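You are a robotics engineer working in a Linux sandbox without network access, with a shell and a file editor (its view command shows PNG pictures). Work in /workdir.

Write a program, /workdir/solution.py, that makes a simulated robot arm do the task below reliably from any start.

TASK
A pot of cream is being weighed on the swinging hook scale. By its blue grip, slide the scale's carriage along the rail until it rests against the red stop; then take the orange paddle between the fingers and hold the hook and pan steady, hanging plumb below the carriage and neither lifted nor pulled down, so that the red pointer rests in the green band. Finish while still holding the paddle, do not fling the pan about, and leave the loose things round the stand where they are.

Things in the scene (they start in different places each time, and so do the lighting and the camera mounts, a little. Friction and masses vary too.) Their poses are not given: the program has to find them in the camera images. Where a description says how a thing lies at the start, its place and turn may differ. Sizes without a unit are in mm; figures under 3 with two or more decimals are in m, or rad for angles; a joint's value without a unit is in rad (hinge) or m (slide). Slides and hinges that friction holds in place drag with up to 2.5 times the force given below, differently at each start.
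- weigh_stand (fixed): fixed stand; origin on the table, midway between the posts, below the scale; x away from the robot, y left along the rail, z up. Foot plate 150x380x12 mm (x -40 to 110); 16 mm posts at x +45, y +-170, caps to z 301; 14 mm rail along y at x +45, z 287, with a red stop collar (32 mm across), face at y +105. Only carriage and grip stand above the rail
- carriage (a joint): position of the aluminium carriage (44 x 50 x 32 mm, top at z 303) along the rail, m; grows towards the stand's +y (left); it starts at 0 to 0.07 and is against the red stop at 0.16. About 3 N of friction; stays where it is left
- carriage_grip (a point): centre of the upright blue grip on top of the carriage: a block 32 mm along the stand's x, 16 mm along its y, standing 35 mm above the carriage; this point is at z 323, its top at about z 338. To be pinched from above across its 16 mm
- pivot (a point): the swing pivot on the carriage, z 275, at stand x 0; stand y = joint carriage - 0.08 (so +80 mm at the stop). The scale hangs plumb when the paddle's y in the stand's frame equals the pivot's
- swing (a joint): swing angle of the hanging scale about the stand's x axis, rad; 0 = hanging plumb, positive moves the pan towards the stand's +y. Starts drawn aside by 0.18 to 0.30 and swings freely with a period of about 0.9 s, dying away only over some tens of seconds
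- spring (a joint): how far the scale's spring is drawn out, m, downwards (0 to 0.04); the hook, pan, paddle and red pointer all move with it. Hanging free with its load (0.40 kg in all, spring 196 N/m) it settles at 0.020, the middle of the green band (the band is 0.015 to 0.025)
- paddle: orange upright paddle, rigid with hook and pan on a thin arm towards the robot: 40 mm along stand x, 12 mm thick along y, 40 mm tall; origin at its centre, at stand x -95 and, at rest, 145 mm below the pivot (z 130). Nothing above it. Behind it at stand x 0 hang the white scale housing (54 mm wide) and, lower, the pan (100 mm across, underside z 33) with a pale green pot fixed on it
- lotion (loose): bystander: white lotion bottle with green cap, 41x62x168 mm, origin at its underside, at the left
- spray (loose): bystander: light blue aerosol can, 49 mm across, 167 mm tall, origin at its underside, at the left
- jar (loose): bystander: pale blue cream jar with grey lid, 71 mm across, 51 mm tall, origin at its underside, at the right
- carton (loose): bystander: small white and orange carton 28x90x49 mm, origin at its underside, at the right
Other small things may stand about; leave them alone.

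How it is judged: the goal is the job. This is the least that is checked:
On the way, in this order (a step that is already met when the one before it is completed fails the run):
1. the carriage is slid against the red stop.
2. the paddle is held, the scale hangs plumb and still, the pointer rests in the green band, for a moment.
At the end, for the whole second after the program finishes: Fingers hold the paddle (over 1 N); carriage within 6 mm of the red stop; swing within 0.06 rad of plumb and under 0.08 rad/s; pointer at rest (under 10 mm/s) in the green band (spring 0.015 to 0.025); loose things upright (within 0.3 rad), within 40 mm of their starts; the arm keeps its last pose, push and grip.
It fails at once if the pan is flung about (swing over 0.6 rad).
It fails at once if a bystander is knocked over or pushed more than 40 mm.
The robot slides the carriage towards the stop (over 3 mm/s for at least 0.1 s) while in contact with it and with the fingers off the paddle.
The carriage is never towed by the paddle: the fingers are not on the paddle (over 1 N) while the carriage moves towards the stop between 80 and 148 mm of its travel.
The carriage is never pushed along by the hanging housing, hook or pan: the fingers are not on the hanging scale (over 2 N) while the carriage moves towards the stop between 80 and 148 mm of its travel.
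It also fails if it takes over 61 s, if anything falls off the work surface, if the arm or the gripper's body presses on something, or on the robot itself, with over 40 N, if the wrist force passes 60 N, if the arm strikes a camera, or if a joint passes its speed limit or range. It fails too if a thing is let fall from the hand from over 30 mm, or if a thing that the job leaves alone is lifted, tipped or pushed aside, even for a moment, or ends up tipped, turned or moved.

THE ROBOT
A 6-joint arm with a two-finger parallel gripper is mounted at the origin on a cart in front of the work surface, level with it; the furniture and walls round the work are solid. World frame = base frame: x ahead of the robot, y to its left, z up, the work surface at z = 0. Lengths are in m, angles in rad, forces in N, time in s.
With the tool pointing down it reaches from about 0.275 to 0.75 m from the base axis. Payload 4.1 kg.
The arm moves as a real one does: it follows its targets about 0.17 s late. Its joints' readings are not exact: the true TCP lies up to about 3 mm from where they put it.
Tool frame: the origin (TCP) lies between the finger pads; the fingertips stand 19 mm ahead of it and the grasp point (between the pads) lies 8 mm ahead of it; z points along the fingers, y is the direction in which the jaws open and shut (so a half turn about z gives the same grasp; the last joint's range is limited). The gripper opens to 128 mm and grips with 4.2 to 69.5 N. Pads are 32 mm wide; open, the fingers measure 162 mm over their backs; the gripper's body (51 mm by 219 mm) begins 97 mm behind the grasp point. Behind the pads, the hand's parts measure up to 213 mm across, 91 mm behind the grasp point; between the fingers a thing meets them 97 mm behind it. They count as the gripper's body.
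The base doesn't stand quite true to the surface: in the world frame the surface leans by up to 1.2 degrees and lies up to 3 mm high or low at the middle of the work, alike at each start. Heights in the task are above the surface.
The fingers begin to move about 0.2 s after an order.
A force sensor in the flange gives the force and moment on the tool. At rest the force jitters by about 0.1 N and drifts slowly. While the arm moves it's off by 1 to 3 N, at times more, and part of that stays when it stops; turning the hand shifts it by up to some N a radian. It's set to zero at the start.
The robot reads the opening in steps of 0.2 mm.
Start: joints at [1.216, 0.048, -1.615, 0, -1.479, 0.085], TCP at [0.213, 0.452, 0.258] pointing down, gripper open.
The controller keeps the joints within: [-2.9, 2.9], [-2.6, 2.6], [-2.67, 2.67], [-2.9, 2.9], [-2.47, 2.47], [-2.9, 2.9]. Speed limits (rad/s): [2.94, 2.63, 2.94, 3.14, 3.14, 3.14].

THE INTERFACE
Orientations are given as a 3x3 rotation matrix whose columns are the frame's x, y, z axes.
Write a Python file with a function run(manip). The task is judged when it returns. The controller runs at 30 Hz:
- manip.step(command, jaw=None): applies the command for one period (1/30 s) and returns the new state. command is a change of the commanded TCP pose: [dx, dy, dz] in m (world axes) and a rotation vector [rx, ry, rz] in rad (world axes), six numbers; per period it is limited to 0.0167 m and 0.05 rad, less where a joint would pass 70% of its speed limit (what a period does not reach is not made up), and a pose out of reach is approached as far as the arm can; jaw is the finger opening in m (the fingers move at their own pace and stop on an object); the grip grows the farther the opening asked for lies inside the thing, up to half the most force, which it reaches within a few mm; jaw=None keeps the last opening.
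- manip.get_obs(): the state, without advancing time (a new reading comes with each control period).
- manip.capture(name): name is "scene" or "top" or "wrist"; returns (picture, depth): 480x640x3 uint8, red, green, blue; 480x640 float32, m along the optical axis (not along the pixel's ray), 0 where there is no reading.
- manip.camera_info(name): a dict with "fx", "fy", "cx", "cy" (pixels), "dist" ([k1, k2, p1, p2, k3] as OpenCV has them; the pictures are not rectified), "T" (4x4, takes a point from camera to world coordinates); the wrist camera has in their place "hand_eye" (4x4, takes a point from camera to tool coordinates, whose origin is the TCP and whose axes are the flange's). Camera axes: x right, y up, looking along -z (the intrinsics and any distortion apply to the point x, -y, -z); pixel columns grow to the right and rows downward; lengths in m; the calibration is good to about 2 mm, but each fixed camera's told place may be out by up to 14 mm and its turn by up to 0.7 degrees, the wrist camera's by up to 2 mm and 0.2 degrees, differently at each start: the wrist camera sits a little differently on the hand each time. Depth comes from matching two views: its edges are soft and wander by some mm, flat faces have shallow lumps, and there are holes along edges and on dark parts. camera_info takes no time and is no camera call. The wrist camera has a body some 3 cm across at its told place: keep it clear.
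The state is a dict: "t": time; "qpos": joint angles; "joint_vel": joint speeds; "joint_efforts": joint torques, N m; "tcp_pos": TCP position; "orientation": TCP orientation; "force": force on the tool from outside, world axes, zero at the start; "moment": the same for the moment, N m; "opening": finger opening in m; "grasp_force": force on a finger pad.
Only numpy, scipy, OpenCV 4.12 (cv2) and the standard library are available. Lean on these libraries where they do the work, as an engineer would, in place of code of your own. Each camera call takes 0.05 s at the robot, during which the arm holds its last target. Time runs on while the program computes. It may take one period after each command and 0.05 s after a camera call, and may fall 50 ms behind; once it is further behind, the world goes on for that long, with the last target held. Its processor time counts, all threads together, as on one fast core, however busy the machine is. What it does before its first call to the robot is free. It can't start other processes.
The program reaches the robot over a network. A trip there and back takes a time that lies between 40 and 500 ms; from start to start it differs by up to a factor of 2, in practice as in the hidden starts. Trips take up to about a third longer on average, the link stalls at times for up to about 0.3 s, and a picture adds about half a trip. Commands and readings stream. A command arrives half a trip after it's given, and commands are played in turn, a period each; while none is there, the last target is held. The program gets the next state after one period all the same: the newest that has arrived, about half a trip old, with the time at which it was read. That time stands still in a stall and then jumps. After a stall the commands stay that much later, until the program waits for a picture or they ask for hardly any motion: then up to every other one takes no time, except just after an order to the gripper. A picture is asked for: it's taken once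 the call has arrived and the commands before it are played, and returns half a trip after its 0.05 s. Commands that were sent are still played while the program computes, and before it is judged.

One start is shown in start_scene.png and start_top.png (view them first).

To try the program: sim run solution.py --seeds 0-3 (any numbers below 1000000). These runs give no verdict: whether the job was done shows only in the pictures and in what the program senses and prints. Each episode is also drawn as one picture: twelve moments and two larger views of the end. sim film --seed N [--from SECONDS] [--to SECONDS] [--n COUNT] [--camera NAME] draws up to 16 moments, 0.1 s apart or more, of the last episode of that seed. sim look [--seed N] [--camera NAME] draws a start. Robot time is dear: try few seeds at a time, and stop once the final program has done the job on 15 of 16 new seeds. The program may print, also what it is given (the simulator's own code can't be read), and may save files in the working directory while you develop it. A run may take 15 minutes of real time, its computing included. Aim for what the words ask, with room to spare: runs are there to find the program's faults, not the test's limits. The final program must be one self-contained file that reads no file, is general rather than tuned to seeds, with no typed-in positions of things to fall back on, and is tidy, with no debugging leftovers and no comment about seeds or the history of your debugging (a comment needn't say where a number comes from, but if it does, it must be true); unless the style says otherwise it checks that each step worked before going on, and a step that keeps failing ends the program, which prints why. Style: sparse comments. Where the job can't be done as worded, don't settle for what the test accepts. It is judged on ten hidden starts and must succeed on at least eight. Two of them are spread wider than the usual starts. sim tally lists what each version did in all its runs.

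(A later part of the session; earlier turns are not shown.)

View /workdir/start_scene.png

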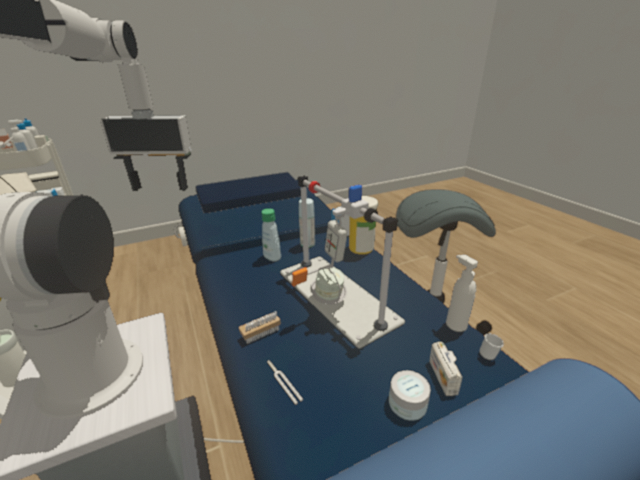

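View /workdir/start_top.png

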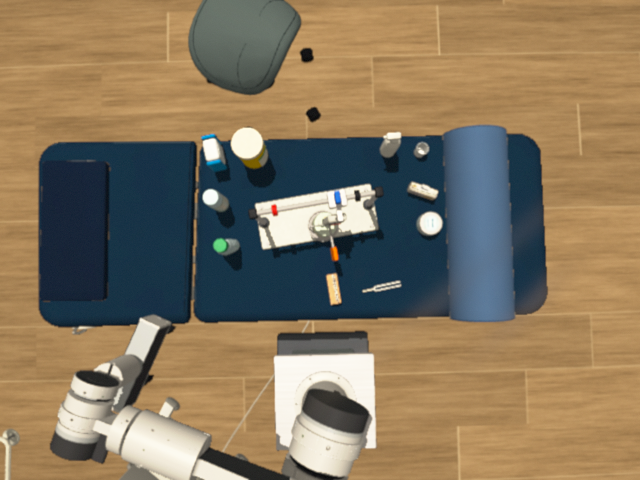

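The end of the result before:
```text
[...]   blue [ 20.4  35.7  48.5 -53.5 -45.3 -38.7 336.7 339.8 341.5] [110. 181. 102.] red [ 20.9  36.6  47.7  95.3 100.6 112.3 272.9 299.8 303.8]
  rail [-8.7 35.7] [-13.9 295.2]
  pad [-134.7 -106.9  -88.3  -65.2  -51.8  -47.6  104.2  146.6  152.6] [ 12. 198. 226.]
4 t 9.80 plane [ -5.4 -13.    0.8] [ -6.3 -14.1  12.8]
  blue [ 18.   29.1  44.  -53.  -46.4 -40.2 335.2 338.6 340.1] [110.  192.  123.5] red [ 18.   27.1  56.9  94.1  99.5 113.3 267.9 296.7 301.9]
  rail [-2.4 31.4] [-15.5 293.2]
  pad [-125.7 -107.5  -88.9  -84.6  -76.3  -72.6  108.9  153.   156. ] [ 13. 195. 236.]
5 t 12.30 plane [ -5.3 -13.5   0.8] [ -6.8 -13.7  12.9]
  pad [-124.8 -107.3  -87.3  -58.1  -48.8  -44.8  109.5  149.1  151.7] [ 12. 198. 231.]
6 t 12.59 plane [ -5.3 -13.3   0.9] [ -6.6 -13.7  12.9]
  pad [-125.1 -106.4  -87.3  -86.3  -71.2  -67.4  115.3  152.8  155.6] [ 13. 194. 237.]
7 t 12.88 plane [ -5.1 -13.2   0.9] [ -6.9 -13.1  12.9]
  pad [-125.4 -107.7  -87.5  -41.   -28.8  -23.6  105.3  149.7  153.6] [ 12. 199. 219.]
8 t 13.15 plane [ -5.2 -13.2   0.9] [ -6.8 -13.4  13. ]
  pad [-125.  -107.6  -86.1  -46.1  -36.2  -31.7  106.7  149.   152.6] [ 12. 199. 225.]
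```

```bash
cd /workdir; cat > k.py <<'E'
import pickle,glob,numpy as np
L=[o for f in glob.glob('d/q*.pkl') for o,_ in pickle.load(open(f,'rb'))[1]]
A=[];b=[]
for o in L:
    q=o['qpos'];a=q[1];c=q[1]-q[2];z=o['orientation'][:,2];e=np.array([np.cos(q[0]),np.sin(q[0]),0]);k=np.array([0,0,1.]);n=np.cross(k,e)
    A.append(np.c_[k,e,n,np.sin(a)*e+np.cos(a)*k,np.cos(a)*e-np.sin(a)*k,np.sin(c)*e+np.cos(c)*k,np.cos(c)*e-np.sin(c)*k,z]);b.append(o['tcp_pos'])
A=np.vstack(A);b=np.hstack(b);x=np.linalg.lstsq(A,b,rcond=None)[0];print(x.round(4),abs(A@x-b).max())
E
python3 k.py
```

```text
[ 0.316  -0.0053 -0.0423  0.3617  0.011   0.4781 -0.0038  0.3766] 0.008275272978001014
```

```bash
cd /workdir; cat > solution.py <<'E'
"""Slide the hook scale's carriage to the red stop, then hold the paddle plumb and still."""
import cv2
import numpy as np
from scipy.optimize import least_squares
from scipy.spatial.transform import Rotation

RATE = 30
GRASP_AHEAD = 0.008
OPEN = 0.128

# The stand, in its own frame.
RAIL_X, RAIL_Z, RAIL_RADIUS = 0.045, 0.287, 0.007
STOP_FACE_Y, PIVOT_AT_STOP_Y = 0.105, 0.080
GRIP_TOP_Z, GRIP_HOLD_Z, GRIP_THICKNESS = 0.338, 0.326, 0.016
PADDLE_X, PADDLE_Z, PADDLE_THICKNESS = -0.095, 0.130, 0.012
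SPRING_RATE = 196.0

# Leaning the hand back saves reach at the grip and keeps the camera off the stand at the paddle.
GRIP_TILT, PADDLE_TILT = np.radians(10), np.radians(25)
TRAVEL_Z = 0.395

COLOURS = {
    "blue": [((102, 110, 45), (128, 255, 255))],
    "red": [((0, 120, 45), (5, 255, 255)), ((172, 120, 45), (180, 255, 255))],
    "orange": [((7, 120, 60), (22, 255, 255))],
}


class StepFailed(Exception):
    pass


def attempt(action, *args, tries=3):
    for left in reversed(range(tries)):
        try:
            return action(*args)
        except StepFailed as why:
            if not left:
                raise
            print(f"{action.__name__}: {why}; trying again")


def robust_fit(residual, start, scale):
    return least_squares(residual, start, loss="cauchy", f_scale=scale).x


def middle(values):
    return np.percentile(values, [3, 97], axis=0).mean(axis=0)


class Frame:
    def __init__(self, origin, along, up):
        z = up / np.linalg.norm(up)
        x = np.cross(along, z)
        x /= np.linalg.norm(x)
        self.origin = origin
        self.axes = np.column_stack([x, np.cross(z, x), z])

    def world(self, point):
        return self.origin + self.axes @ point

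    def local(self, points):
        return (points - self.origin) @ self.axes

    def hand(self, grasp_point, tilt):
        """TCP pose with the jaws along the rail and the pads at grasp_point."""
        turn = Rotation.from_matrix(self.axes) * Rotation.from_euler("xy", [np.pi, -tilt])
        return self.world(grasp_point) - turn.apply([0, 0, GRASP_AHEAD]), turn


class View:
    def __init__(self, manip, name):
        picture, self.depth = manip.capture(name)
        info = manip.camera_info(name)
        if name == "wrist":
            obs = manip.get_obs()
            pose = np.eye(4)
            pose[:3, :3], pose[:3, 3] = obs["orientation"], obs["tcp_pos"]
            pose = pose @ info["hand_eye"]
        else:
            pose = np.asarray(info["T"])
        self.axes, self.eye = pose[:3, :3] * [1, -1, -1], pose[:3, 3]
        self.matrix = np.array([[info["fx"], 0, info["cx"]], [0, info["fy"], info["cy"]], [0, 0, 1]])
        self.dist = np.asarray(info["dist"], float)
        self.hsv = cv2.cvtColor(picture, cv2.COLOR_RGB2HSV)

    def colour(self, name):
        return np.any([cv2.inRange(self.hsv, *span) for span in COLOURS[name]], axis=0)

    def rays(self, pixels):
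        flat = cv2.undistortPoints(np.reshape(pixels, (-1, 1, 2)).astype(float), self.matrix, self.dist)
        return np.column_stack([flat[:, 0], np.ones(len(flat))]) @ self.axes.T

    def points(self, mask=True):
        rows, cols = np.nonzero(mask & (self.depth > 0))
        if not len(rows):
            return np.empty((0, 3))
        return self.eye + self.rays(np.column_stack([cols, rows])) * self.depth[rows, cols, None]

    def blobs(self, name, low, high):
        """Centres of the patches of a colour whose tops lie between two heights, largest first."""
        count, labels, stats, centres = cv2.connectedComponentsWithStats(self.colour(name).astype(np.uint8))
        areas = stats[:, cv2.CC_STAT_AREA]
        found = []
        for i in sorted(range(1, count), key=lambda i: -areas[i]):
            if 10 <= areas[i] <= 400:
                heights = self.points(labels == i)[:, 2]
                if len(heights) and low < np.percentile(heights, 90) < high:
                    found.append(centres[i])
        return found

    def at_height(self, pixel, z):
        ray = self.rays(pixel)[0]
        return self.eye + ray * (z - self.eye[2]) / ray[2]


def within(points, centre, half_size):
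    return points[np.all(np.abs(points - centre) < half_size, axis=1)]


def enough(points, count, what):
    if len(points) < count:
        raise StepFailed(f"cannot see the {what}")
    return points


class Arm:
    def __init__(self, manip):
        self.manip = manip
        self.obs = manip.get_obs()
        self.position = np.array(self.obs["tcp_pos"])
        self.turn = Rotation.from_matrix(self.obs["orientation"])
        self.jaw = OPEN

    def step(self, shift=(0, 0, 0), spin=(0, 0, 0)):
        self.position = self.position + shift
        self.turn = Rotation.from_rotvec(spin) * self.turn
        self.obs = self.manip.step(np.r_[shift, spin], self.jaw)
        return self.obs

    def wait(self, seconds):
        """Hold still until that long has passed at the robot; returns the readings."""
        end = self.obs["t"] + seconds
        readings = [self.step()]
        while self.obs["t"] < end:
            readings.append(self.step())
        return readings

    def mean(self, key, seconds=0.25):
        return np.mean([obs[key] for obs in self.wait(seconds)], axis=0)

    def move(self, position, turn, speed=0.2, force_limit=None):
        shift = position - self.position
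        spin = (turn * self.turn.inv()).as_rotvec()
        seconds = 0.4 + 1.3 * max(np.linalg.norm(shift) / speed, np.linalg.norm(spin) / 0.9)
        shares = np.sqrt(np.hanning(int(seconds * RATE)))
        rest = self.obs["force"]
        for share in shares / shares.sum():
            self.step(shift * share, spin * share)
            if force_limit and np.linalg.norm(self.obs["force"] - rest) > force_limit:
                self.move(self.obs["tcp_pos"] - 0.003 * shift / np.linalg.norm(shift), self.turn)
                raise StepFailed("the hand met something in its way")

    def settle(self):
        """Wait until the arm stands at its target, making up any motion that was cut short."""
        target = self.position, self.turn
        for _ in range(3):
            end = self.obs["t"] + 1.5
            while self.step()["t"] < end:
                turn = Rotation.from_matrix(self.obs["orientation"])
                if (np.linalg.norm(self.obs["tcp_pos"] - self.position) < 0.0012
                        and (turn * self.turn.inv()).magnitude() < 0.006
                        and np.abs(self.obs["joint_vel"]).max() < 0.008):
                    return
            self.position = np.array(self.obs["tcp_pos"])
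            self.turn = Rotation.from_matrix(self.obs["orientation"])
            self.move(*target)
        raise StepFailed("the arm does not reach its target")

    def go(self, position, turn, **options):
        self.move(position, turn, **options)
        self.settle()

    def ramp_jaw(self, opening, speed):
        for self.jaw in np.linspace(self.jaw, opening, 2 + int(abs(opening - self.jaw) / speed * RATE)):
            self.step()

    def release(self, opening):
        self.jaw = opening
        end = self.obs["t"] + 3
        while self.step()["opening"] < opening - 0.005:
            if self.obs["t"] > end:
                raise StepFailed("the fingers do not open")

    def pinch(self, thickness, what):
        """Close the last few mm, just far enough for a light hold."""
        self.ramp_jaw(thickness - 0.001, 0.008)
        self.wait(0.6)
        for _ in range(5):
            if self.mean("grasp_force", 0.15) > 4 and abs(self.obs["opening"] - thickness) < 0.004:
                return
            self.jaw -= 0.0007
            self.wait(0.5)
        raise StepFailed(f"the {what} is not between the fingers")

    def look(self, name="wrist"):
        view = View(self.manip, name)
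        self.obs = self.manip.get_obs()
        return view


def find_stand(arm):
    """Rough stand frame from the grip and the stop in the top camera."""
    view = arm.look("top")
    stops = [view.at_height(pixel, RAIL_Z + 0.01) for pixel in view.blobs("red", 0.22, 0.36)]
    for pixel in view.blobs("blue", 0.28, 0.39):
        grip = view.at_height(pixel, GRIP_TOP_Z)
        for stop in stops:
            if 0.08 < np.linalg.norm((stop - grip)[:2]) < 0.23:
                stand = Frame(np.zeros(3), stop - grip, np.array([0, 0, 1.0]))
                stand.origin = stop - stand.axes @ [RAIL_X, STOP_FACE_Y + 0.005, RAIL_Z + 0.01]
                return stand
    raise StepFailed("cannot see the blue grip and the red stop from above")


def grip_in(view, stand):
    blue = within(stand.local(view.points(view.colour("blue"))), [RAIL_X, 0, 0.33], [0.06, 0.16, 0.025])
    top = np.percentile(enough(blue, 100, "blue grip")[:, 2], 80)
    return middle(blue[blue[:, 2] > top - 0.004])


def stop_face_in(view, stand):
    red = within(stand.local(view.points(view.colour("red"))), [RAIL_X, STOP_FACE_Y, RAIL_Z], [0.06, 0.06, 0.025])
    return np.percentile(enough(red, 60, "red stop")[:, 1], 5)


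def measure_stand(arm, rough):
    """Stand frame from the surface's plane, the rail's axis and the stop's face; and the grip in it."""
    view = arm.look()
    cloud = rough.local(view.points())
    grip = grip_in(view, rough)

    ground = within(cloud[::29], [0, 0, 0], [0.2, 0.27, 0.03])
    ground = enough(ground[np.abs(ground[:, 0] - 0.035) > 0.1], 100, "surface")
    plane = robust_fit(lambda p: ground[:, :2] @ p[:2] + p[2] - ground[:, 2], [0, 0, np.median(ground[:, 2])], 0.0015)

    rail = within(cloud, [grip[0], 0, RAIL_Z + plane[2]], [0.025, 0.16, 0.014])
    rail = enough(rail[np.abs(rail[:, 1] - grip[1]) > 0.035], 500, "rail")[::2]

    def off_rail(p):
        x, y, z = rail.T
        return np.hypot(x - p[0] - p[1] * y, z - p[2] - plane[1] * y) - RAIL_RADIUS

    x, slope, z = robust_fit(off_rail, [np.median(rail[:, 0]), 0, RAIL_Z + plane[2]], 0.001)
    stand = Frame(np.zeros(3), rough.axes @ [slope, 1, plane[1]], rough.axes @ [-plane[0], -plane[1], 1])
    stand.origin = rough.world([x, 0, z]) - stand.axes @ [RAIL_X, 0, RAIL_Z]
    stand.origin = stand.world([0, stop_face_in(view, stand) - STOP_FACE_Y, 0])

    grip = grip_in(view, stand)
    if abs(grip[0] - RAIL_X) > 0.005 or abs(grip[2] - GRIP_TOP_Z) > 0.007:
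        raise StepFailed("the grip is not where the rail says it should be")
    return stand, grip[1]


def press_to_stop(arm, stand, reach):
    """Creep along the rail until the force rises above the sliding drag."""
    along = stand.axes[:, 1]
    start, drag = arm.position, []
    while (arm.position - start) @ along < reach:
        stale = arm.obs["t"]
        arm.step(along * 0.003 / RATE)
        while arm.obs["t"] == stale:
            arm.step()
        drag.append(-arm.obs["force"] @ along)
        if len(drag) > 20 and min(drag[-2:]) > np.median(drag[10:]) + 6:
            return
    raise StepFailed("the carriage met no stop")


def slide_carriage(arm, stand, grip_y):
    def at(y, z=GRIP_HOLD_Z):
        return stand.hand([RAIL_X, y, z], GRIP_TILT)

    arm.jaw = 0.05
    arm.move(*at(grip_y, 0.37))
    arm.go(*at(grip_y), speed=0.07, force_limit=12)
    arm.ramp_jaw(GRIP_THICKNESS + 0.006, 0.05)
    arm.pinch(GRIP_THICKNESS, "grip")
    arm.move(*at(max(grip_y, PIVOT_AT_STOP_Y - 0.005)), speed=0.05, force_limit=25)
    press_to_stop(arm, stand, 0.012)
    arm.release(0.05)
    arm.move(*at(PIVOT_AT_STOP_Y, 0.375), speed=0.12)


def carriage_gap(arm, stand):
    view = arm.look()
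    grip_y = grip_in(view, stand)[1]
    return grip_y, stop_face_in(view, stand) - grip_y - (STOP_FACE_Y - PIVOT_AT_STOP_Y)


def park_carriage(arm, rough):
    """Returns the stand's frame and the pivot's y once the carriage is seen against the stop."""
    arm.go(*rough.hand([-0.02, 0, TRAVEL_Z], GRIP_TILT), speed=0.3)
    stand, grip_y = attempt(measure_stand, arm, rough)
    for _ in range(2):
        try:
            slide_carriage(arm, stand, grip_y)
        except StepFailed as why:
            print(f"slide_carriage: {why}")
            arm.release(0.05)
            arm.move(arm.position + 0.05 * stand.axes[:, 2], arm.turn)
        arm.jaw = OPEN
        arm.go(*stand.hand([-0.11, PIVOT_AT_STOP_Y, 0.375], PADDLE_TILT))
        grip_y, gap = attempt(carriage_gap, arm, stand)
        print(f"carriage {gap * 1000:.1f} mm from the stop")
        if gap < 0.003:
            return stand, grip_y
    raise StepFailed("the carriage does not reach the stop")


def paddle_in(view, stand):
    orange = stand.local(view.points(view.colour("orange")))
    return enough(within(orange, [PADDLE_X, PIVOT_AT_STOP_Y, PADDLE_Z], [0.035, 0.08, 0.035]), 60, "paddle")


def hold_paddle(arm, stand, pivot_y):
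    def at(back):
        point = [PADDLE_X - back * np.sin(PADDLE_TILT), pivot_y, PADDLE_Z + back * np.cos(PADDLE_TILT)]
        return stand.hand(point, PADDLE_TILT)

    arm.move(*stand.hand([-0.14, pivot_y, 0.30], PADDLE_TILT))
    arm.go(*at(0.07))
    for _ in range(8):
        paddle_in(arm.look(), stand)
    arm.go(*at(0.003), speed=0.08, force_limit=10)
    arm.ramp_jaw(0.08, 0.05)
    arm.ramp_jaw(PADDLE_THICKNESS + 0.004, 0.013)
    arm.wait(1.0)
    free = arm.mean("force")
    arm.look()
    arm.pinch(PADDLE_THICKNESS, "paddle")
    arm.wait(0.5)
    print(arm.mean("force") - free, arm.obs["grasp_force"], arm.obs["opening"])
    arm.look()


def run(manip):
    arm = Arm(manip)
    try:
        rough = attempt(find_stand, arm)
        arm.move(np.r_[arm.position[:2], TRAVEL_Z], arm.turn, speed=0.3)
        stand, pivot_y = park_carriage(arm, rough)
        hold_paddle(arm, stand, pivot_y)
        print("done: carriage at the stop, paddle held plumb")
    except StepFailed as why:
        print(f"gave up: {why}")
E
cat > tail.py <<'E'

import pickle,time
_run=run
class _M:
    def __init__(s,m): s.m=m;s.log=[];s.shots=[];s.c=np.array(m.get_obs()['tcp_pos']);s.get_obs=m.get_obs;s.camera_info=m.camera_info
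    def step(s,c,j=None):
        o=s.m.step(c,j);s.c=s.c+c[:3];s.log.append((o,s.c,j));return o
    def capture(s,n):
        a=s.m.capture(n);s.shots.append((a,s.m.camera_info(n),s.m.get_obs()));return a
_ms=measure_stand;_S=[]
def measure_stand(*a):
    r=_ms(*a);_S[:]=[r[0].origin,r[0].axes,r[1]];return r
def run(m):
    M=_M(m)
    try:
        _run(M)
        for i in range(30): M.step(np.zeros(6))
        M.capture('wrist');M.capture('scene')
    finally:
        n='d/r%08d.pkl'%(time.time()*100%1e8);print(n,[np.round(x,4) for x in _S[::2]])
        pickle.dump((M.shots,M.log,_S),open(n,'wb'))
E
cat solution.py tail.py > dev.py; sim run dev.py --seeds 0-1
```

```text
seed 0: ran (38.16 s, 0.14 s of it while the program computed)
  peaks (forces smoothed over 0.04 s; joint_speed as a share of its limit): {'wrist_N': 16.14, 'joint_speed': 0.3}
  printed:
    carriage 1.4 mm from the stop
    [-0.02382426  2.43010894 -0.01666781] 34.73619103431702 0.011843999999999999
    done: carriage at the stop, paddle held plumb
    d/r21533684.pkl [array([ 0.5411, -0.0294,  0.0042]), np.float64(-0.0226)]
seed 1: ran (3.68 s)
  peaks (forces smoothed over 0.04 s; joint_speed as a share of its limit): {'wrist_N': 0.03, 'joint_speed': 0.0}
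  printed:
    find_stand: cannot see the blue grip and the red stop from above; trying again
    find_stand: cannot see the blue grip and the red stop from above; trying again
    gave up: cannot see the blue grip and the red stop from above
    d/r21530908.pkl []
seed 0 drawn, picture: /workdir/pics/film_8_0.png
seed 1 drawn, picture: /workdir/pics/film_8_1.png
2 run
```

```bash
cd /workdir; cat > an.py <<'E'
import pickle,sys,numpy as np,cv2
from solution import *
np.set_printoptions(precision=1,suppress=True,linewidth=200)
class FM:
    def __init__(s,sh):s.sh=sh
    def capture(s,n):return s.sh[0]
    def camera_info(s,n):return s.sh[1]
    def get_obs(s):return s.sh[2]
def mk(sh): return View(FM(sh),'top' if 'T' in sh[1] else 'wrist')
def load(f):
    sh,log,S=pickle.load(open(f,'rb'))
    return sh,log,(Frame(S[0],S[1][:,1],S[1][:,2]) if S else None)
def trace(log,st,a,b,k=3):
    for o,c,j in log[::k]:
        if a<=o['t']<=b: print('%.2f'%o['t'],st.local(o['tcp_pos'])*1e3,(c-o['tcp_pos'])@st.axes*1e3,'F',o['force']@st.axes,'jaw %.1f %.1f g %.1f'%((j or 0)*1e3,o['opening']*1e3,o['grasp_force']))
E
cat > v.py <<'E'
from an import *
sh,log,st=load('d/r21533684.pkl')
trace(log,st,7.5,19,4);trace(log,st,27,38,4)
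cv2.imwrite('d/a.png',np.vstack([np.hstack([sh[i][0][0][...,::-1] for i in r]) for r in ((1,2,3),(-4,-2,-1))]))
sh,log,st=load('d/r21530908.pkl')
V=mk(sh[0])
for n in('blue','red'):
    k,l,s,c=cv2.connectedComponentsWithStats(V.colour(n).astype('u1'))
    for i in range(1,k):
        if s[i,4]>8 and len(V.points(l==i)): print(n,s[i],np.percentile(V.points(l==i)[:,2],90))
E
python3 v.py
```

View /workdir/d/a.png

```text
7.50 [ 43.7 -22.6 333.9] [-0.1 -0.  -0. ] F [ 3.9 -3.6  0.8] jaw 30.2 47.9 g 0.0
7.63 [ 43.7 -22.6 333.9] [-0.1 -0.  -0. ] F [ 3.9 -3.4  0.9] jaw 23.6 41.7 g 0.0
7.77 [ 43.7 -22.6 333.9] [-0. -0. -0.] F [ 4.  -3.4  0.8] jaw 21.5 35.2 g 0.0
7.90 [ 43.7 -22.6 333.9] [-0. -0. -0.] F [ 3.8 -3.2  0.6] jaw 20.4 28.6 g 0.0
8.03 [ 43.6 -22.6 333.9] [-0. -0. -0.] F [ 3.8 -3.5  0.7] jaw 19.4 22.7 g 0.0
8.17 [ 43.6 -22.6 333.9] [-0. -0. -0.] F [ 3.9 -3.3  0.8] jaw 18.4 21.2 g 0.0
8.29 [ 43.6 -22.6 333.9] [-0. -0.  0.] F [ 3.9 -3.2  0.7] jaw 17.3 20.3 g 0.0
8.43 [ 43.6 -22.6 333.9] [-0. -0. -0.] F [ 3.9 -3.4  0.8] jaw 16.3 19.2 g 0.0
8.57 [ 43.7 -22.6 333.9] [-0. -0. -0.] F [ 4.  -3.2  0.8] jaw 15.3 18.0 g 0.0
8.69 [ 43.6 -22.6 333.9] [-0. -0.  0.] F [ 3.9 -3.2  0.9] jaw 15.0 17.1 g 0.0
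8.82 [ 43.6 -22.7 333.9] [-0.   0.1 -0. ] F [ 4.3 -7.9  0.4] jaw 15.0 16.2 g 2.3
8.96 [ 43.6 -22.8 333.9] [-0.   0.2  0. ] F [ 4.1 -3.7  1.1] jaw 15.0 16.0 g 34.7
9.10 [ 43.6 -22.8 333.9] [-0.   0.2  0. ] F [ 3.8 -3.5  1.1] jaw 15.0 16.0 g 34.7
9.23 [ 43.6 -22.8 333.9] [-0.   0.2 -0. ] F [ 3.8 -3.7  1.1] jaw 15.0 16.0 g 34.7
9.37 [ 43.6 -22.8 333.9] [-0.   0.2 -0. ] F [ 4.1 -3.8  1. ] jaw 15.0 16.0 g 34.7
9.45 [ 43.6 -22.8 333.9] [-0.   0.6  0. ] F [ 3.9 -3.7  0.9] jaw 15.0 16.0 g 34.7
9.62 [ 43.6 -22.8 333.9] [-0.  2.  0.] F [ 3.9 -3.6  1.4] jaw 15.0 16.0 g 34.7
9.77 [ 43.7 -22.8 333.9] [-0.   4.3 -0. ] F [ 3.6 -4.2  1.2] jaw 15.0 16.0 g 34.7
9.90 [ 43.6 -22.4 333.9] [-0.   7.3  0. ] F [ 4.3 -8.7  0.7] jaw 15.0 16.0 g 34.7
10.03 [ 43.7 -20.1 333.9] [-0.   9.1 -0. ] F [ 4.4 -7.9 -0.6] jaw 15.0 16.0 g 34.8
10.17 [ 43.7 -16.6 333.9] [-0.1 10.6  0. ] F [ 5.  -7.8 -1.2] jaw 15.0 16.0 g 34.7
10.30 [ 43.7 -12.4 333.9] [-0. 12. -0.] F [ 6.5 -9.2 -3.3] jaw 15.0 16.0 g 34.7
10.43 [ 43.7  -8.1 333.9] [-0.  13.8 -0. ] F [ 7.8 -9.5 -6.1] jaw 15.0 16.0 g 34.7
10.57 [ 43.7  -2.6 333.9] [-0.1 14.9  0. ] F [  7.8 -10.4  -4. ] jaw 15.0 16.0 g 34.7
10.70 [ 43.7   3.3 333.9] [-0.1 15.9  0. ] F [ 9.  -9.8 -2. ] jaw 15.0 16.0 g 34.7
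10.83 [ 43.7   9.9 333.8] [-0.1 16.3  0. ] F [ 8.1 -9.2 -2.5] jaw 15.0 16.0 g 34.7
10.97 [ 43.7  16.9 333.8] [-0.1 16.4  0. ] F [ 7.4 -8.1 -2.3] jaw 15.0 16.0 g 34.8
11.10 [ 43.8  23.9 333.8] [-0.1 16.2  0.1] F [ 6.4 -9.1 -2.2] jaw 15.0 16.0 g 34.8
11.23 [ 43.8  30.8 333.8] [-0.2 15.9  0.1] F [ 6.5 -8.5 -2.2] jaw 15.0 16.0 g 34.8
11.36 [ 43.8  37.2 333.8] [-0.2 15.7  0.1] F [ 6.5 -9.7 -2.4] jaw 15.0 16.0 g 34.7
11.50 [ 43.8  44.1 333.8] [-0.2 14.3  0.1] F [ 7.  -9.9 -3.2] jaw 15.0 16.0 g 34.7
11.63 [ 43.9  50.5 333.8] [-0.2 12.9  0.1] F [ 7.1 -9.9 -1.6] jaw 15.0 16.0 g 34.7
11.76 [ 43.9  56.1 333.8] [-0.3 11.5  0.1] F [ 7.5 -9.2 -2.1] jaw 15.0 16.0 g 34.8
11.90 [ 43.9  61.7 333.8] [-0.3  9.1  0.1] F [ 8.3 -8.4 -2.6] jaw 15.0 16.0 g 34.8
12.03 [ 43.9  66.2 333.8] [-0.3  7.1  0.1] F [ 7.8 -8.7 -2.9] jaw 15.0 16.0 g 34.8
12.17 [ 43.9  69.7 333.7] [-0.3  4.9  0.1] F [ 7.9 -8.8 -2.9] jaw 15.0 16.0 g 34.8
12.30 [ 43.9  72.2 333.7] [-0.3  2.8  0.1] F [ 7.5 -9.  -2.8] jaw 15.0 16.0 g 34.8
12.43 [ 43.9  73.8 333.7] [-0.3  1.6  0.1] F [ 7.6 -9.3 -2.4] jaw 15.0 16.0 g 34.8
12.56 [ 43.9  74.6 333.8] [-0.3  1.2  0.1] F [ 8.1 -9.1 -2.6] jaw 15.0 16.0 g 34.8
12.70 [ 43.9  75.2 333.7] [-0.3  1.   0.1] F [ 8.7 -8.4 -2.9] jaw 15.0 16.0 g 34.8
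12.82 [ 43.9  75.6 333.7] [-0.3  1.   0.1] F [ 8.9 -7.8 -2.9] jaw 15.0 16.0 g 34.8
12.97 [ 43.9  76.1 333.8] [-0.3  0.9  0.1] F [ 8.7 -8.4 -2.5] jaw 15.0 16.0 g 34.8
13.10 [ 43.9  76.4 333.7] [-0.3  1.   0.1] F [ 8.6 -8.7 -3. ] jaw 15.0 16.0 g 34.8
13.23 [ 43.9  76.7 333.8] [-0.3  1.1  0.1] F [ 8.6 -9.4 -2.8] jaw 15.0 16.0 g 34.8
13.37 [ 43.9  77.  333.7] [-0.3  1.2  0.1] F [ 8.2 -9.8 -2.7] jaw 15.0 16.0 g 34.8
13.50 [ 43.9  77.4 333.7] [-0.3  1.2  0.1] F [ 8.  -9.3 -2.8] jaw 15.0 16.0 g 34.8
13.62 [ 43.9  77.9 333.7] [-0.3  1.1  0.1] F [ 8.1 -8.8 -2.9] jaw 15.0 16.0 g 34.8
13.77 [ 43.9  78.4 333.7] [-0.3  1.   0.1] F [ 8.3 -8.2 -2.8] jaw 15.0 16.0 g 34.8
13.90 [ 43.9  78.9 333.7] [-0.3  0.9  0.1] F [ 8.1 -8.3 -2.6] jaw 15.0 16.0 g 34.8
14.02 [ 43.9  79.2 333.7] [-0.3  1.   0.1] F [ 8.2 -8.7 -2.8] jaw 15.0 16.0 g 34.8
14.16 [ 43.9  79.4 333.7] [-0.3  1.2  0.1] F [ 8.2 -9.3 -2.8] jaw 15.0 16.0 g 34.8
14.30 [ 43.9  79.8 333.7] [-0.3  1.2  0.1] F [ 8.2 -9.4 -2.7] jaw 15.0 16.0 g 34.8
14.43 [ 43.9  80.1 333.7] [-0.3  1.3  0.1] F [  8.4 -10.8  -3.7] jaw 15.0 16.0 g 34.7
14.56 [ 43.9  80.1 333.7] [-0.3  1.7  0.1] F [  8.3 -12.5  -2.8] jaw 15.0 16.0 g 34.7
14.69 [ 44.   80.1 333.7] [-0.3  2.1  0.1] F [  8.3 -13.9  -3.2] jaw 15.0 16.0 g 34.7
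14.82 [ 43.9  80.1 333.7] [-0.3  2.5  0.1] F [  8.5 -15.5  -3.2] jaw 15.0 16.0 g 34.7
14.97 [ 44.   80.2 333.7] [-0.3  2.4  0.1] F [  8.5 -17.4  -3.3] jaw 50.0 16.0 g 34.8
15.10 [ 43.9  80.2 333.8] [-0.3  2.4  0.1] F [  8.7 -18.4  -3.3] jaw 50.0 16.0 g 34.8
15.23 [ 43.6  82.  333.6] [0.  0.6 0.3] F [ 4.  -3.1 -0.1] jaw 50.0 23.1 g 0.0
15.36 [ 43.6  83.4 334. ] [ 0.1 -0.8 -0.2] F [ 4.1 -3.9  0.4] jaw 50.0 45.3 g 0.0
15.50 [ 43.6  83.4 334.2] [ 0.1 -0.9  1.8] F [ 4.  -4.   0.4] jaw 50.0 49.8 g 0.0
15.63 [ 43.4  83.4 333.9] [ 0.2 -1.3  9.3] F [ 4.3 -3.8  0.2] jaw 50.0 50.0 g 0.0
15.77 [ 43.   83.3 335.5] [ 0.6 -1.7 18.4] F [ 4.2 -3.6  0. ] jaw 50.0 50.0 g 0.0
15.90 [ 43.1  83.1 342.1] [ 0.5 -2.1 23.6] F [ 4.  -3.  -0.2] jaw 50.0 50.0 g 0.0
16.02 [ 43.6  82.3 352. ] [-0.  -1.9 23.7] F [ 4.3 -4.   0.5] jaw 50.0 50.0 g 0.0
16.17 [ 44.1  81.3 364.3] [-0.5 -1.3 17.5] F [ 4.  -3.5  0.3] jaw 50.0 50.0 g 0.0
16.29 [ 44.2  80.7 373.6] [-0.6 -0.7  9.2] F [ 3.9 -3.7  0.5] jaw 128.0 50.0 g 0.0
16.40 [ 44.3  80.3 379.4] [-5.2 -0.3  3.5] F [ 3.3 -3.8  0.6] jaw 128.0 50.0 g 0.0
16.57 [ 43.9  80.  382. ] [-16.3  -0.    0.8] F [ 4.5 -2.9  0.2] jaw 128.0 50.0 g 0.0
16.70 [ 41.6  79.8 381.2] [-31.3   0.2   1.5] F [ 4.1 -3.   0.3] jaw 128.0 63.2 g 0.0
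16.83 [ 34.5  79.7 380.6] [-45.7   0.3   2. ] F [ 5.  -3.   0.8] jaw 128.0 90.2 g 0.0
16.97 [ 20.   79.7 380.9] [-54.9   0.3   1.7] F [ 4.2 -3.8  0.8] jaw 128.0 118.4 g 0.0
17.10 [  0.5  79.6 381.5] [-59.1   0.4   0.9] F [ 5.1 -3.2  1.2] jaw 128.0 127.5 g 0.0
17.23 [-22.4  79.5 382. ] [-57.7   0.5   0.4] F [ 4.6 -4.   1.2] jaw 128.0 128.0 g 0.0
17.36 [-44.9  79.4 382.2] [-52.4   0.6   0.1] F [ 3.5 -3.9  1. ] jaw 128.0 128.0 g 0.0
17.50 [-69.4  79.4 382.4] [-39.4   0.6  -0.1] F [ 3.7 -3.2  1.1] jaw 128.0 128.0 g 0.0
17.63 [-89.2  79.4 382.5] [-24.2   0.6  -0.3] F [ 3.6 -2.5  0.8] jaw 128.0 128.0 g 0.0
17.77 [-103.9   79.5  382.6] [-9.5  0.5 -0.4] F [ 2.9 -3.3  1.2] jaw 128.0 128.0 g 0.0
17.89 [-111.9   79.7  382.8] [-1.5  0.3 -0.5] F [ 3.6 -2.7  1.4] jaw 128.0 128.0 g 0.0
18.02 [-113.2   80.   383. ] [-0.2  0.  -0.8] F [ 4.3 -3.4  2.5] jaw 128.0 128.0 g 0.0
18.17 [-112.7   79.9  381.5] [-0.7  0.1  0.8] F [ 4.1 -3.1  1.5] jaw 128.0 128.0 g 0.0
18.30 [-112.6   79.9  381.3] [-0.7  0.1  0.9] F [ 4.3 -3.5  1.8] jaw 128.0 128.0 g 0.0
18.43 [-113.    79.9  381.7] [-0.4  0.1  0.6] F [ 3.6 -3.7  2. ] jaw 128.0 128.0 g 0.0
18.57 [-113.2   80.   382.2] [-0.1  0.   0.1] F [ 3.8 -3.4  2.2] jaw 128.0 128.0 g 0.0
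18.93 [-113.3   80.   382.2] [-1.3 -0.  -3.2] F [ 3.9 -3.6  1.7] jaw 128.0 128.0 g 0.0
27.20 [-99.6  79.7 139.9] [-0.  0.  0.] F [ 3.4 -3.6  2.2] jaw 68.8 73.5 g 0.0
27.33 [-99.6  79.7 139.9] [-0. -0.  0.] F [ 3.4 -3.3  2. ] jaw 67.0 73.1 g 0.0
27.47 [-99.6  79.7 139.9] [-0.  0.  0.] F [ 3.4 -3.4  2.2] jaw 65.3 72.4 g 0.0
27.60 [-99.6  79.7 139.9] [-0.  0.  0.] F [ 3.5 -3.6  2.1] jaw 63.6 70.7 g 0.0
27.73 [-99.6  79.7 139.9] [-0.  0.  0.] F [ 3.4 -3.3  2.2] jaw 61.8 69.0 g 0.0
27.87 [-99.6  79.7 139.9] [-0. -0.  0.] F [ 3.4 -3.6  2.2] jaw 60.1 67.3 g 0.0
28.00 [-99.6  79.7 139.9] [-0.  0.  0.] F [ 3.4 -3.4  2.2] jaw 58.4 65.6 g 0.0
28.13 [-99.6  79.7 139.9] [-0. -0.  0.] F [ 3.3 -3.3  2.2] jaw 56.6 63.9 g 0.0
28.27 [-99.6  79.7 139.9] [-0.  0.  0.] F [ 3.5 -3.3  1.9] jaw 54.9 62.0 g 0.0
28.40 [-99.6  79.7 139.9] [-0.  0.  0.] F [ 3.4 -3.4  2.1] jaw 53.2 60.3 g 0.0
28.42 [-99.6  79.7 139.9] [-0. -0.  0.] F [ 3.2 -3.2  2.4] jaw 51.5 60.2 g 0.0
28.42 [-99.6  79.7 139.9] [-0. -0.  0.] F [ 3.2 -3.2  2.4] jaw 49.7 60.2 g 0.0
28.80 [-99.6  79.7 139.9] [-0.   0.   0.1] F [ 3.6 -3.4  2.1] jaw 48.0 55.3 g 0.0
28.93 [-99.6  79.7 139.9] [-0. -0.  0.] F [ 3.5 -3.4  2. ] jaw 46.3 53.8 g 0.0
29.06 [-99.6  79.7 139.9] [-0. -0.  0.] F [ 3.3 -3.2  2.3] jaw 44.5 52.5 g 0.0
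29.20 [-99.7  79.7 139.9] [0.  0.  0.1] F [ 3.5 -3.5  2.3] jaw 42.8 50.8 g 0.0
29.33 [-99.6  79.7 139.9] [-0.  -0.   0.1] F [ 3.4 -3.6  2.2] jaw 41.1 48.9 g 0.0
29.47 [-99.5  79.8 140. ] [-0.1 -0.1  0. ] F [ 3.4 -3.4  2.3] jaw 39.4 47.2 g 0.0
29.60 [-99.5  79.8 140. ] [-0.1 -0.1  0. ] F [ 3.6 -3.5  1.9] jaw 37.6 45.5 g 0.0
29.73 [-99.5  79.7 140. ] [-0.1  0.1  0. ] F [ 2.9 -5.8  1.9] jaw 35.9 43.8 g 0.6
29.86 [-99.5  79.6 140. ] [-0.2  0.1 -0. ] F [ 3.6 -3.   2.2] jaw 34.2 42.1 g 0.0
30.00 [-99.5  79.7 140. ] [-0.2  0.1 -0. ] F [ 3.3 -3.2  1.9] jaw 32.4 40.2 g 0.0
30.13 [-99.4  79.7 140. ] [-0.2  0.  -0. ] F [ 3.2 -3.4  1.8] jaw 30.7 38.5 g 0.0
30.15 [-99.4  79.7 140. ] [-0.2  0.  -0. ] F [ 3.4 -3.5  2.3] jaw 29.0 38.4 g 0.0
30.40 [-99.4  79.6 140. ] [-0.2  0.1 -0. ] F [ 3.6 -3.3  1.7] jaw 27.2 35.2 g 0.0
30.53 [-99.4  79.6 140. ] [-0.2  0.1 -0. ] F [ 3.8 -3.2  2.2] jaw 25.5 33.5 g 0.0
30.67 [-99.3  79.7 140. ] [-0.3  0.1 -0.1] F [ 3.8 -3.7  2. ] jaw 23.8 31.6 g 0.0
30.80 [-99.3  79.7 140. ] [-0.3  0.1 -0.1] F [ 3.6 -3.3  1.7] jaw 22.1 29.9 g 0.0
30.93 [-99.4  79.6 140. ] [-0.3  0.1 -0.1] F [ 3.5 -3.   2.3] jaw 20.3 28.2 g 0.0
31.07 [-99.4  79.6 140. ] [-0.3  0.1 -0. ] F [ 3.6 -3.4  2.2] jaw 18.6 26.5 g 0.0
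31.19 [-99.3  79.6 140. ] [-0.3  0.1 -0.1] F [ 4.  -3.4  2.2] jaw 16.9 24.8 g 0.0
31.33 [-99.3  79.6 140. ] [-0.3  0.1 -0.1] F [ 4.2 -3.8  2.4] jaw 16.0 22.9 g 1.3
31.47 [-99.4  79.6 140. ] [-0.3  0.2 -0. ] F [ 3.5 -3.2  2. ] jaw 16.0 21.2 g 0.0
31.60 [-99.3  79.6 140. ] [-0.3  0.1 -0.1] F [ 3.9 -3.5  2. ] jaw 16.0 19.6 g 0.0
31.73 [-99.4  79.6 140. ] [-0.3  0.2 -0. ] F [ 3.4 -2.1  1.8] jaw 16.0 17.9 g 0.0
31.82 [-99.3  79.6 140. ] [-0.3  0.2 -0. ] F [ 3.8 -3.5  2.3] jaw 16.0 16.7 g 0.0
32.00 [-99.3  79.6 140. ] [-0.3  0.2 -0. ] F [ 3.8 -3.4  1.9] jaw 16.0 16.0 g 0.0
32.13 [-99.3  79.6 140. ] [-0.3  0.2 -0. ] F [ 3.7 -3.4  2. ] jaw 16.0 16.0 g 0.0
32.27 [-99.3  79.6 140. ] [-0.3  0.2 -0. ] F [ 3.6 -3.6  2.2] jaw 16.0 16.0 g 0.0
32.40 [-99.3  79.6 140. ] [-0.3  0.2 -0. ] F [ 3.7 -3.2  2. ] jaw 16.0 16.0 g 0.0
32.53 [-99.3  79.6 140. ] [-0.3  0.2 -0. ] F [ 3.9 -3.4  1.9] jaw 16.0 16.0 g 0.0
32.92 [-99.3  79.6 140. ] [-0.3  0.2 -0. ] F [ 3.5 -3.6  2.1] jaw 15.2 16.0 g 0.0
33.06 [-99.3  79.6 140. ] [-0.3  0.2 -0. ] F [ 3.4 -3.6  2.1] jaw 14.2 16.0 g 0.0
33.19 [-99.3  79.6 140. ] [-0.3  0.2 -0. ] F [ 3.8 -3.5  2.2] jaw 13.1 15.8 g 0.0
33.33 [-99.3  79.6 140. ] [-0.3  0.2 -0. ] F [ 3.7 -3.5  2.1] jaw 12.1 14.9 g 0.0
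33.46 [-99.3  79.6 140. ] [-0.3  0.2 -0.1] F [ 3.6 -3.8  2.4] jaw 11.0 13.9 g 0.0
33.59 [-99.3  79.6 140. ] [-0.3  0.2 -0. ] F [ 3.6 -3.1  2.2] jaw 11.0 12.8 g 0.0
33.73 [-99.3  79.6 140. ] [-0.3  0.1 -0. ] F [ 3.1 -1.   1.9] jaw 11.0 12.0 g 17.8
33.86 [-99.3  79.6 140. ] [-0.3  0.1 -0. ] F [ 3.3 -1.1  1.9] jaw 11.0 11.8 g 34.7
33.99 [-99.3  79.6 140. ] [-0.3  0.1 -0. ] F [ 3.5 -1.2  2. ] jaw 11.0 11.8 g 34.7
34.12 [-99.3  79.6 140. ] [-0.3  0.1 -0.1] F [ 3.4 -1.2  2. ] jaw 11.0 11.8 g 34.7
34.26 [-99.3  79.6 140. ] [-0.3  0.1 -0. ] F [ 3.2 -1.1  2.2] jaw 11.0 11.8 g 34.7
34.39 [-99.3  79.6 140. ] [-0.3  0.1 -0.1] F [ 3.3 -1.1  2.1] jaw 11.0 11.8 g 34.7
34.52 [-99.3  79.6 140. ] [-0.3  0.1 -0. ] F [ 3.5 -1.2  2. ] jaw 11.0 11.8 g 34.7
34.65 [-99.3  79.6 140. ] [-0.3  0.1 -0.1] F [ 3.4 -1.2  2.2] jaw 11.0 11.8 g 34.7
34.79 [-99.3  79.6 140. ] [-0.3  0.1 -0. ] F [ 3.3 -0.9  2. ] jaw 11.0 11.8 g 34.7
34.92 [-99.3  79.6 140. ] [-0.3  0.2 -0. ] F [ 3.7 -1.1  2.1] jaw 11.0 11.8 g 34.7
35.31 [-99.3  79.6 140. ] [-0.3  0.2 -0. ] F [ 3.  -1.   2.2] jaw 0.0 11.8 g 34.7
35.44 [-99.3  79.6 140. ] [-0.3  0.1 -0.1] F [ 3.3 -1.2  2. ] jaw 0.0 11.8 g 34.7
35.57 [-99.3  79.6 140. ] [-0.3  0.1 -0. ] F [ 3.2 -1.   2.1] jaw 0.0 11.8 g 34.7
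35.71 [-99.3  79.6 140. ] [-0.3  0.1 -0.1] F [ 3.3 -1.3  1.9] jaw 0.0 11.8 g 34.7
35.83 [-99.3  79.6 140. ] [-0.3  0.1 -0. ] F [ 3.3 -1.   2. ] jaw 0.0 11.8 g 34.7
35.98 [-99.3  79.6 140. ] [-0.3  0.1 -0.1] F [ 3.4 -1.4  2. ] jaw 0.0 11.8 g 34.7
36.10 [-99.3  79.6 140. ] [-0.3  0.1 -0. ] F [ 3.3 -1.2  2.1] jaw 0.0 11.8 g 34.7
36.24 [-99.3  79.6 140. ] [-0.3  0.1 -0.1] F [ 3.3 -1.3  2.2] jaw 0.0 11.8 g 34.7
blue [461 123  28  18 129] 0.09894631845062789
blue [493 124   7   7  14] 0.07063073220427762
blue [487 127   9  19  56] 0.09374525387864774
blue [466 131   9   5  12] 0.09639122919094405
blue [ 497  131   42  180 5559] 0.008683044941862393
blue [  187   132   259   185 33665] 0.0059221000132624975
blue [   29   136   159   185 27216] 0.09626757457774236
blue [456 137  12  17  57] 0.0880305312913943
blue [474 142   7  14  27] 0.10006191814586476
blue [491 147   4  14  23] 0.092049561950585
blue [476 157   4   7  12] 0.09512067103789972
blue [463 171  14  14  77] 0.09644957403202489
blue [485 172   5   6  12] 0.09677683566625647
blue [496 173   6  11  24] 0.0870081273180774
blue [454 179   5   9  18] 0.06782291206376681
blue [484 181  15  19  73] 0.09693946955850223
blue [459 186   7   8  26] 0.08311604688877901
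blue [470 203   6   5  11] 0.09729021701987883
blue [252 209   3   4  10] 0.00425370623432184
blue [497 214   6   9  19] 0.08625468323676624
blue [472 225   5   9  17] 0.10379902826221268
blue [462 237   8   8  24] 0.08703504890183726
blue [477 239   7   7  13] 0.10386680917883448
blue [461 243  13  25  72] 0.09192274907322744
blue [472 245   9  10  27] 0.10000780238852239
blue [464 246   4   4   9] 0.08843024780391069
blue [470 253   4   4  10] 0.09372662287355231
blue [493 255   3   6   9] 0.09766018028315897
blue [495 255   6  12  23] 0.09340894769391514
blue [475 260   7   8  13] 0.09916874422101887
blue [501 260   4   9  12] 0.07893105923221526
blue [457 263   4   6   9] 0.07771185342183692
blue [464 267   5   7  13] 0.09330735307231057
blue [464 267  20  21  60] 0.10015839486786508
blue [502 270   3   8  13] 0.08229990070859103
blue [480 275   6   5   9] 0.10337565109095226
blue [493 276  10  12  39] 0.09749448611029829
blue [477 282   6   6  11] 0.10273722749063774
blue [461 287  18  13  66] 0.09683460325773234
blue [496 288   9  15  34] 0.09425774324456575
blue [479 293   5   8  17] 0.09789060172069904
blue [485 292   6  14  28] 0.10165661614057815
blue [467 308   4   5   9] 0.09879412314610003
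blue [483 308   4   6  11] 0.09943885375364281
blue [485 310  21   8  37] 0.06935882950215766
blue [445 313  39   5  59] 0.09027790585099078
red [271 184   5  10  46] 0.29193570522859036
```

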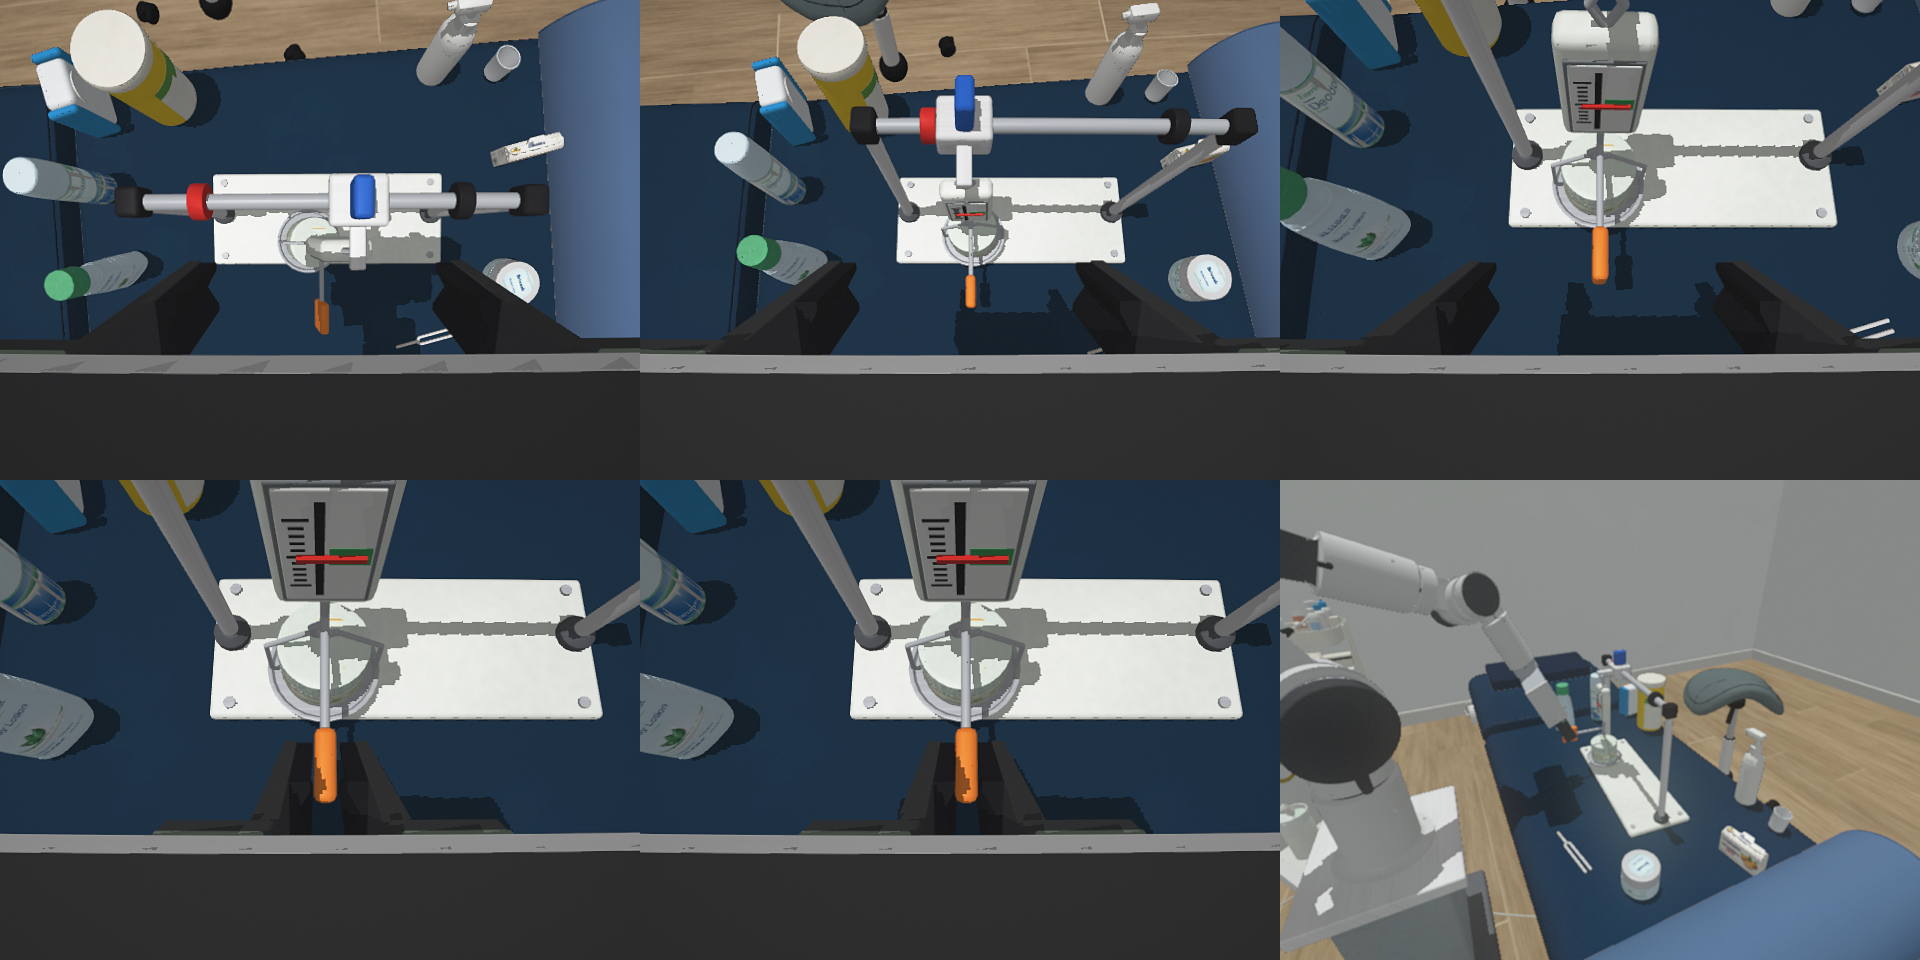

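```bash
cd /workdir; cat > v.py <<'E'
from an import *
sh,log,st=load('d/r21533684.pkl')
pc=lambda a:np.percentile(a,[3,50,97],axis=0).T.ravel()*1e3
for s in sh[3:-1]:
    V=mk(s)
    r=within(st.local(V.points(V.colour('red'))),[-.015,.08,.2],[.03,.06,.05])
    gm=cv2.inRange(V.hsv,(55,100,30),(85,255,255))>0
    g=within(st.local(V.points(gm)),[-.015,.08,.2],[.03,.06,.05])
    w=within(st.local(V.points(V.hsv[...,1]<40)),[-.015,.08,.2],[.015,.04,.02])
    print('%.2f'%s[2]['t'],'red',len(r),pc(r),'green',len(g),pc(g),'face',np.median(w[:,0]).round(4),'pad',middle(paddle_in(V,st))*1e3)
print(np.median(V.hsv[70:74,335:365].reshape(-1,3),0))
cv2.imwrite('d/a.png',cv2.resize(sh[-2][0][0][0:130,250:410,::-1],None,fx=6,fy=6,interpolation=0))
for o,c,j in log:
    if 33.1<o['t']<33.95: print('%.2f %.2f %.2f %.1f'%(o['t'],j*1e3,o['opening']*1e3,o['grasp_force']))
E
python3 v.py
```

View /workdir/d/a.png

```text
21.48 red 243 [-15.1 -14.  -12.5  66.3  80.9  94.3 199.2 201.1 202.6] green 126 [-13.5 -12.4 -11.6  63.6  71.3  79.9 199.7 204.  205.9] face -0.0119 pad [-93.8  83.6 133.3]
21.73 red 274 [-15.  -13.7 -12.4  53.6  68.3  80.8 200.5 203.9 206.5] green 99 [-13.7 -12.2 -11.2  51.1  58.4  67.7 203.9 207.3 209.4] face -0.0119 pad [-94.2  57.9 133.9]
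21.96 red 251 [-15.  -13.7 -12.3  62.7  78.4  90.5 198.9 201.6 203.4] green 128 [-13.7 -12.6 -11.5  60.5  68.7  76.9 201.2 205.  207.3] face -0.0118 pad [-94.2  76.6 128.7]
22.15 red 255 [-14.8 -13.6 -12.3  75.3  90.5 102.9 200.2 203.2 206.1] green 91 [-14.1 -12.  -11.2  72.9  79.6  88.8 200.3 203.9 205.9] face -0.0119 pad [-93.9 102.3 130. ]
22.52 red 268 [-15.  -13.6 -12.2  58.4  73.6  86.3 199.2 202.3 204.6] green 119 [-13.1 -12.2 -11.3  55.8  63.7  72.2 203.  205.8 207.6] face -0.0118 pad [-93.9  68.2 129. ]
22.75 red 265 [-15.3 -13.6 -12.1  55.2  70.   82.7 199.9 203.3 205.5] green 105 [-13.2 -12.2 -11.4  52.7  60.7  69.4 202.7 206.8 208.5] face -0.0118 pad [-93.6  60.8 132.5]
22.98 red 257 [-14.9 -13.6 -12.2  70.9  85.6  98.8 199.2 202.  203.9] green 112 [-13.6 -12.3 -11.3  68.2  75.4  84.4 200.2 203.9 205.9] face -0.0118 pad [-93.9  92.8 133.2]
23.23 red 255 [-14.9 -13.6 -12.4  72.7  87.4 100.1 199.4 202.5 204.9] green 100 [-13.6 -12.3 -11.1  70.   77.2  86.2 199.4 204.1 205.7] face -0.012 pad [-93.4  95.7 131.7]
32.78 red 606 [-14.3 -12.9 -11.6  64.5  79.3  92.5 197.9 202.  203.4] green 318 [-12.7 -11.6 -10.7  61.9  69.7  78.5 196.6 204.  206.4] face -0.0112 pad [-93.   80.2 134.8]
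35.27 red 610 [-14.3 -12.9 -11.4  64.   78.9  92.2 197.9 202.  203.4] green 318 [-12.9 -11.6 -10.7  61.6  69.4  78.2 196.5 204.1 206.3] face -0.0111 pad [-92.9  79.7 141.5]
36.51 red 609 [-14.  -12.8 -11.5  64.   78.9  92.2 197.8 201.9 203.4] green 320 [-12.6 -11.5 -10.6  61.5  69.4  78.2 196.3 204.1 206.4] face -0.0111 pad [-93.   79.6 141.6]
[ 68. 146.  76.]
33.12 13.63 15.98 0.0
33.16 13.37 15.98 0.0
33.19 13.11 15.79 0.0
33.22 12.84 15.60 0.0
33.26 12.58 15.42 0.0
33.29 12.32 15.04 0.0
33.33 12.05 14.85 0.0
33.36 11.79 14.66 0.0
33.39 11.53 14.48 0.0
33.42 11.26 14.10 0.0
33.46 11.00 13.91 0.0
33.49 11.00 13.54 0.0
33.52 11.00 13.35 0.0
33.56 11.00 13.16 0.6
33.59 11.00 12.78 0.0
33.62 11.00 12.60 0.8
33.66 11.00 12.41 0.0
33.68 11.00 12.03 0.3
33.73 11.00 12.03 17.8
33.76 11.00 11.84 28.4
33.79 11.00 11.84 34.7
33.83 11.00 11.84 34.7
33.86 11.00 11.84 34.7
33.89 11.00 11.84 34.7
33.92 11.00 11.84 34.7
```

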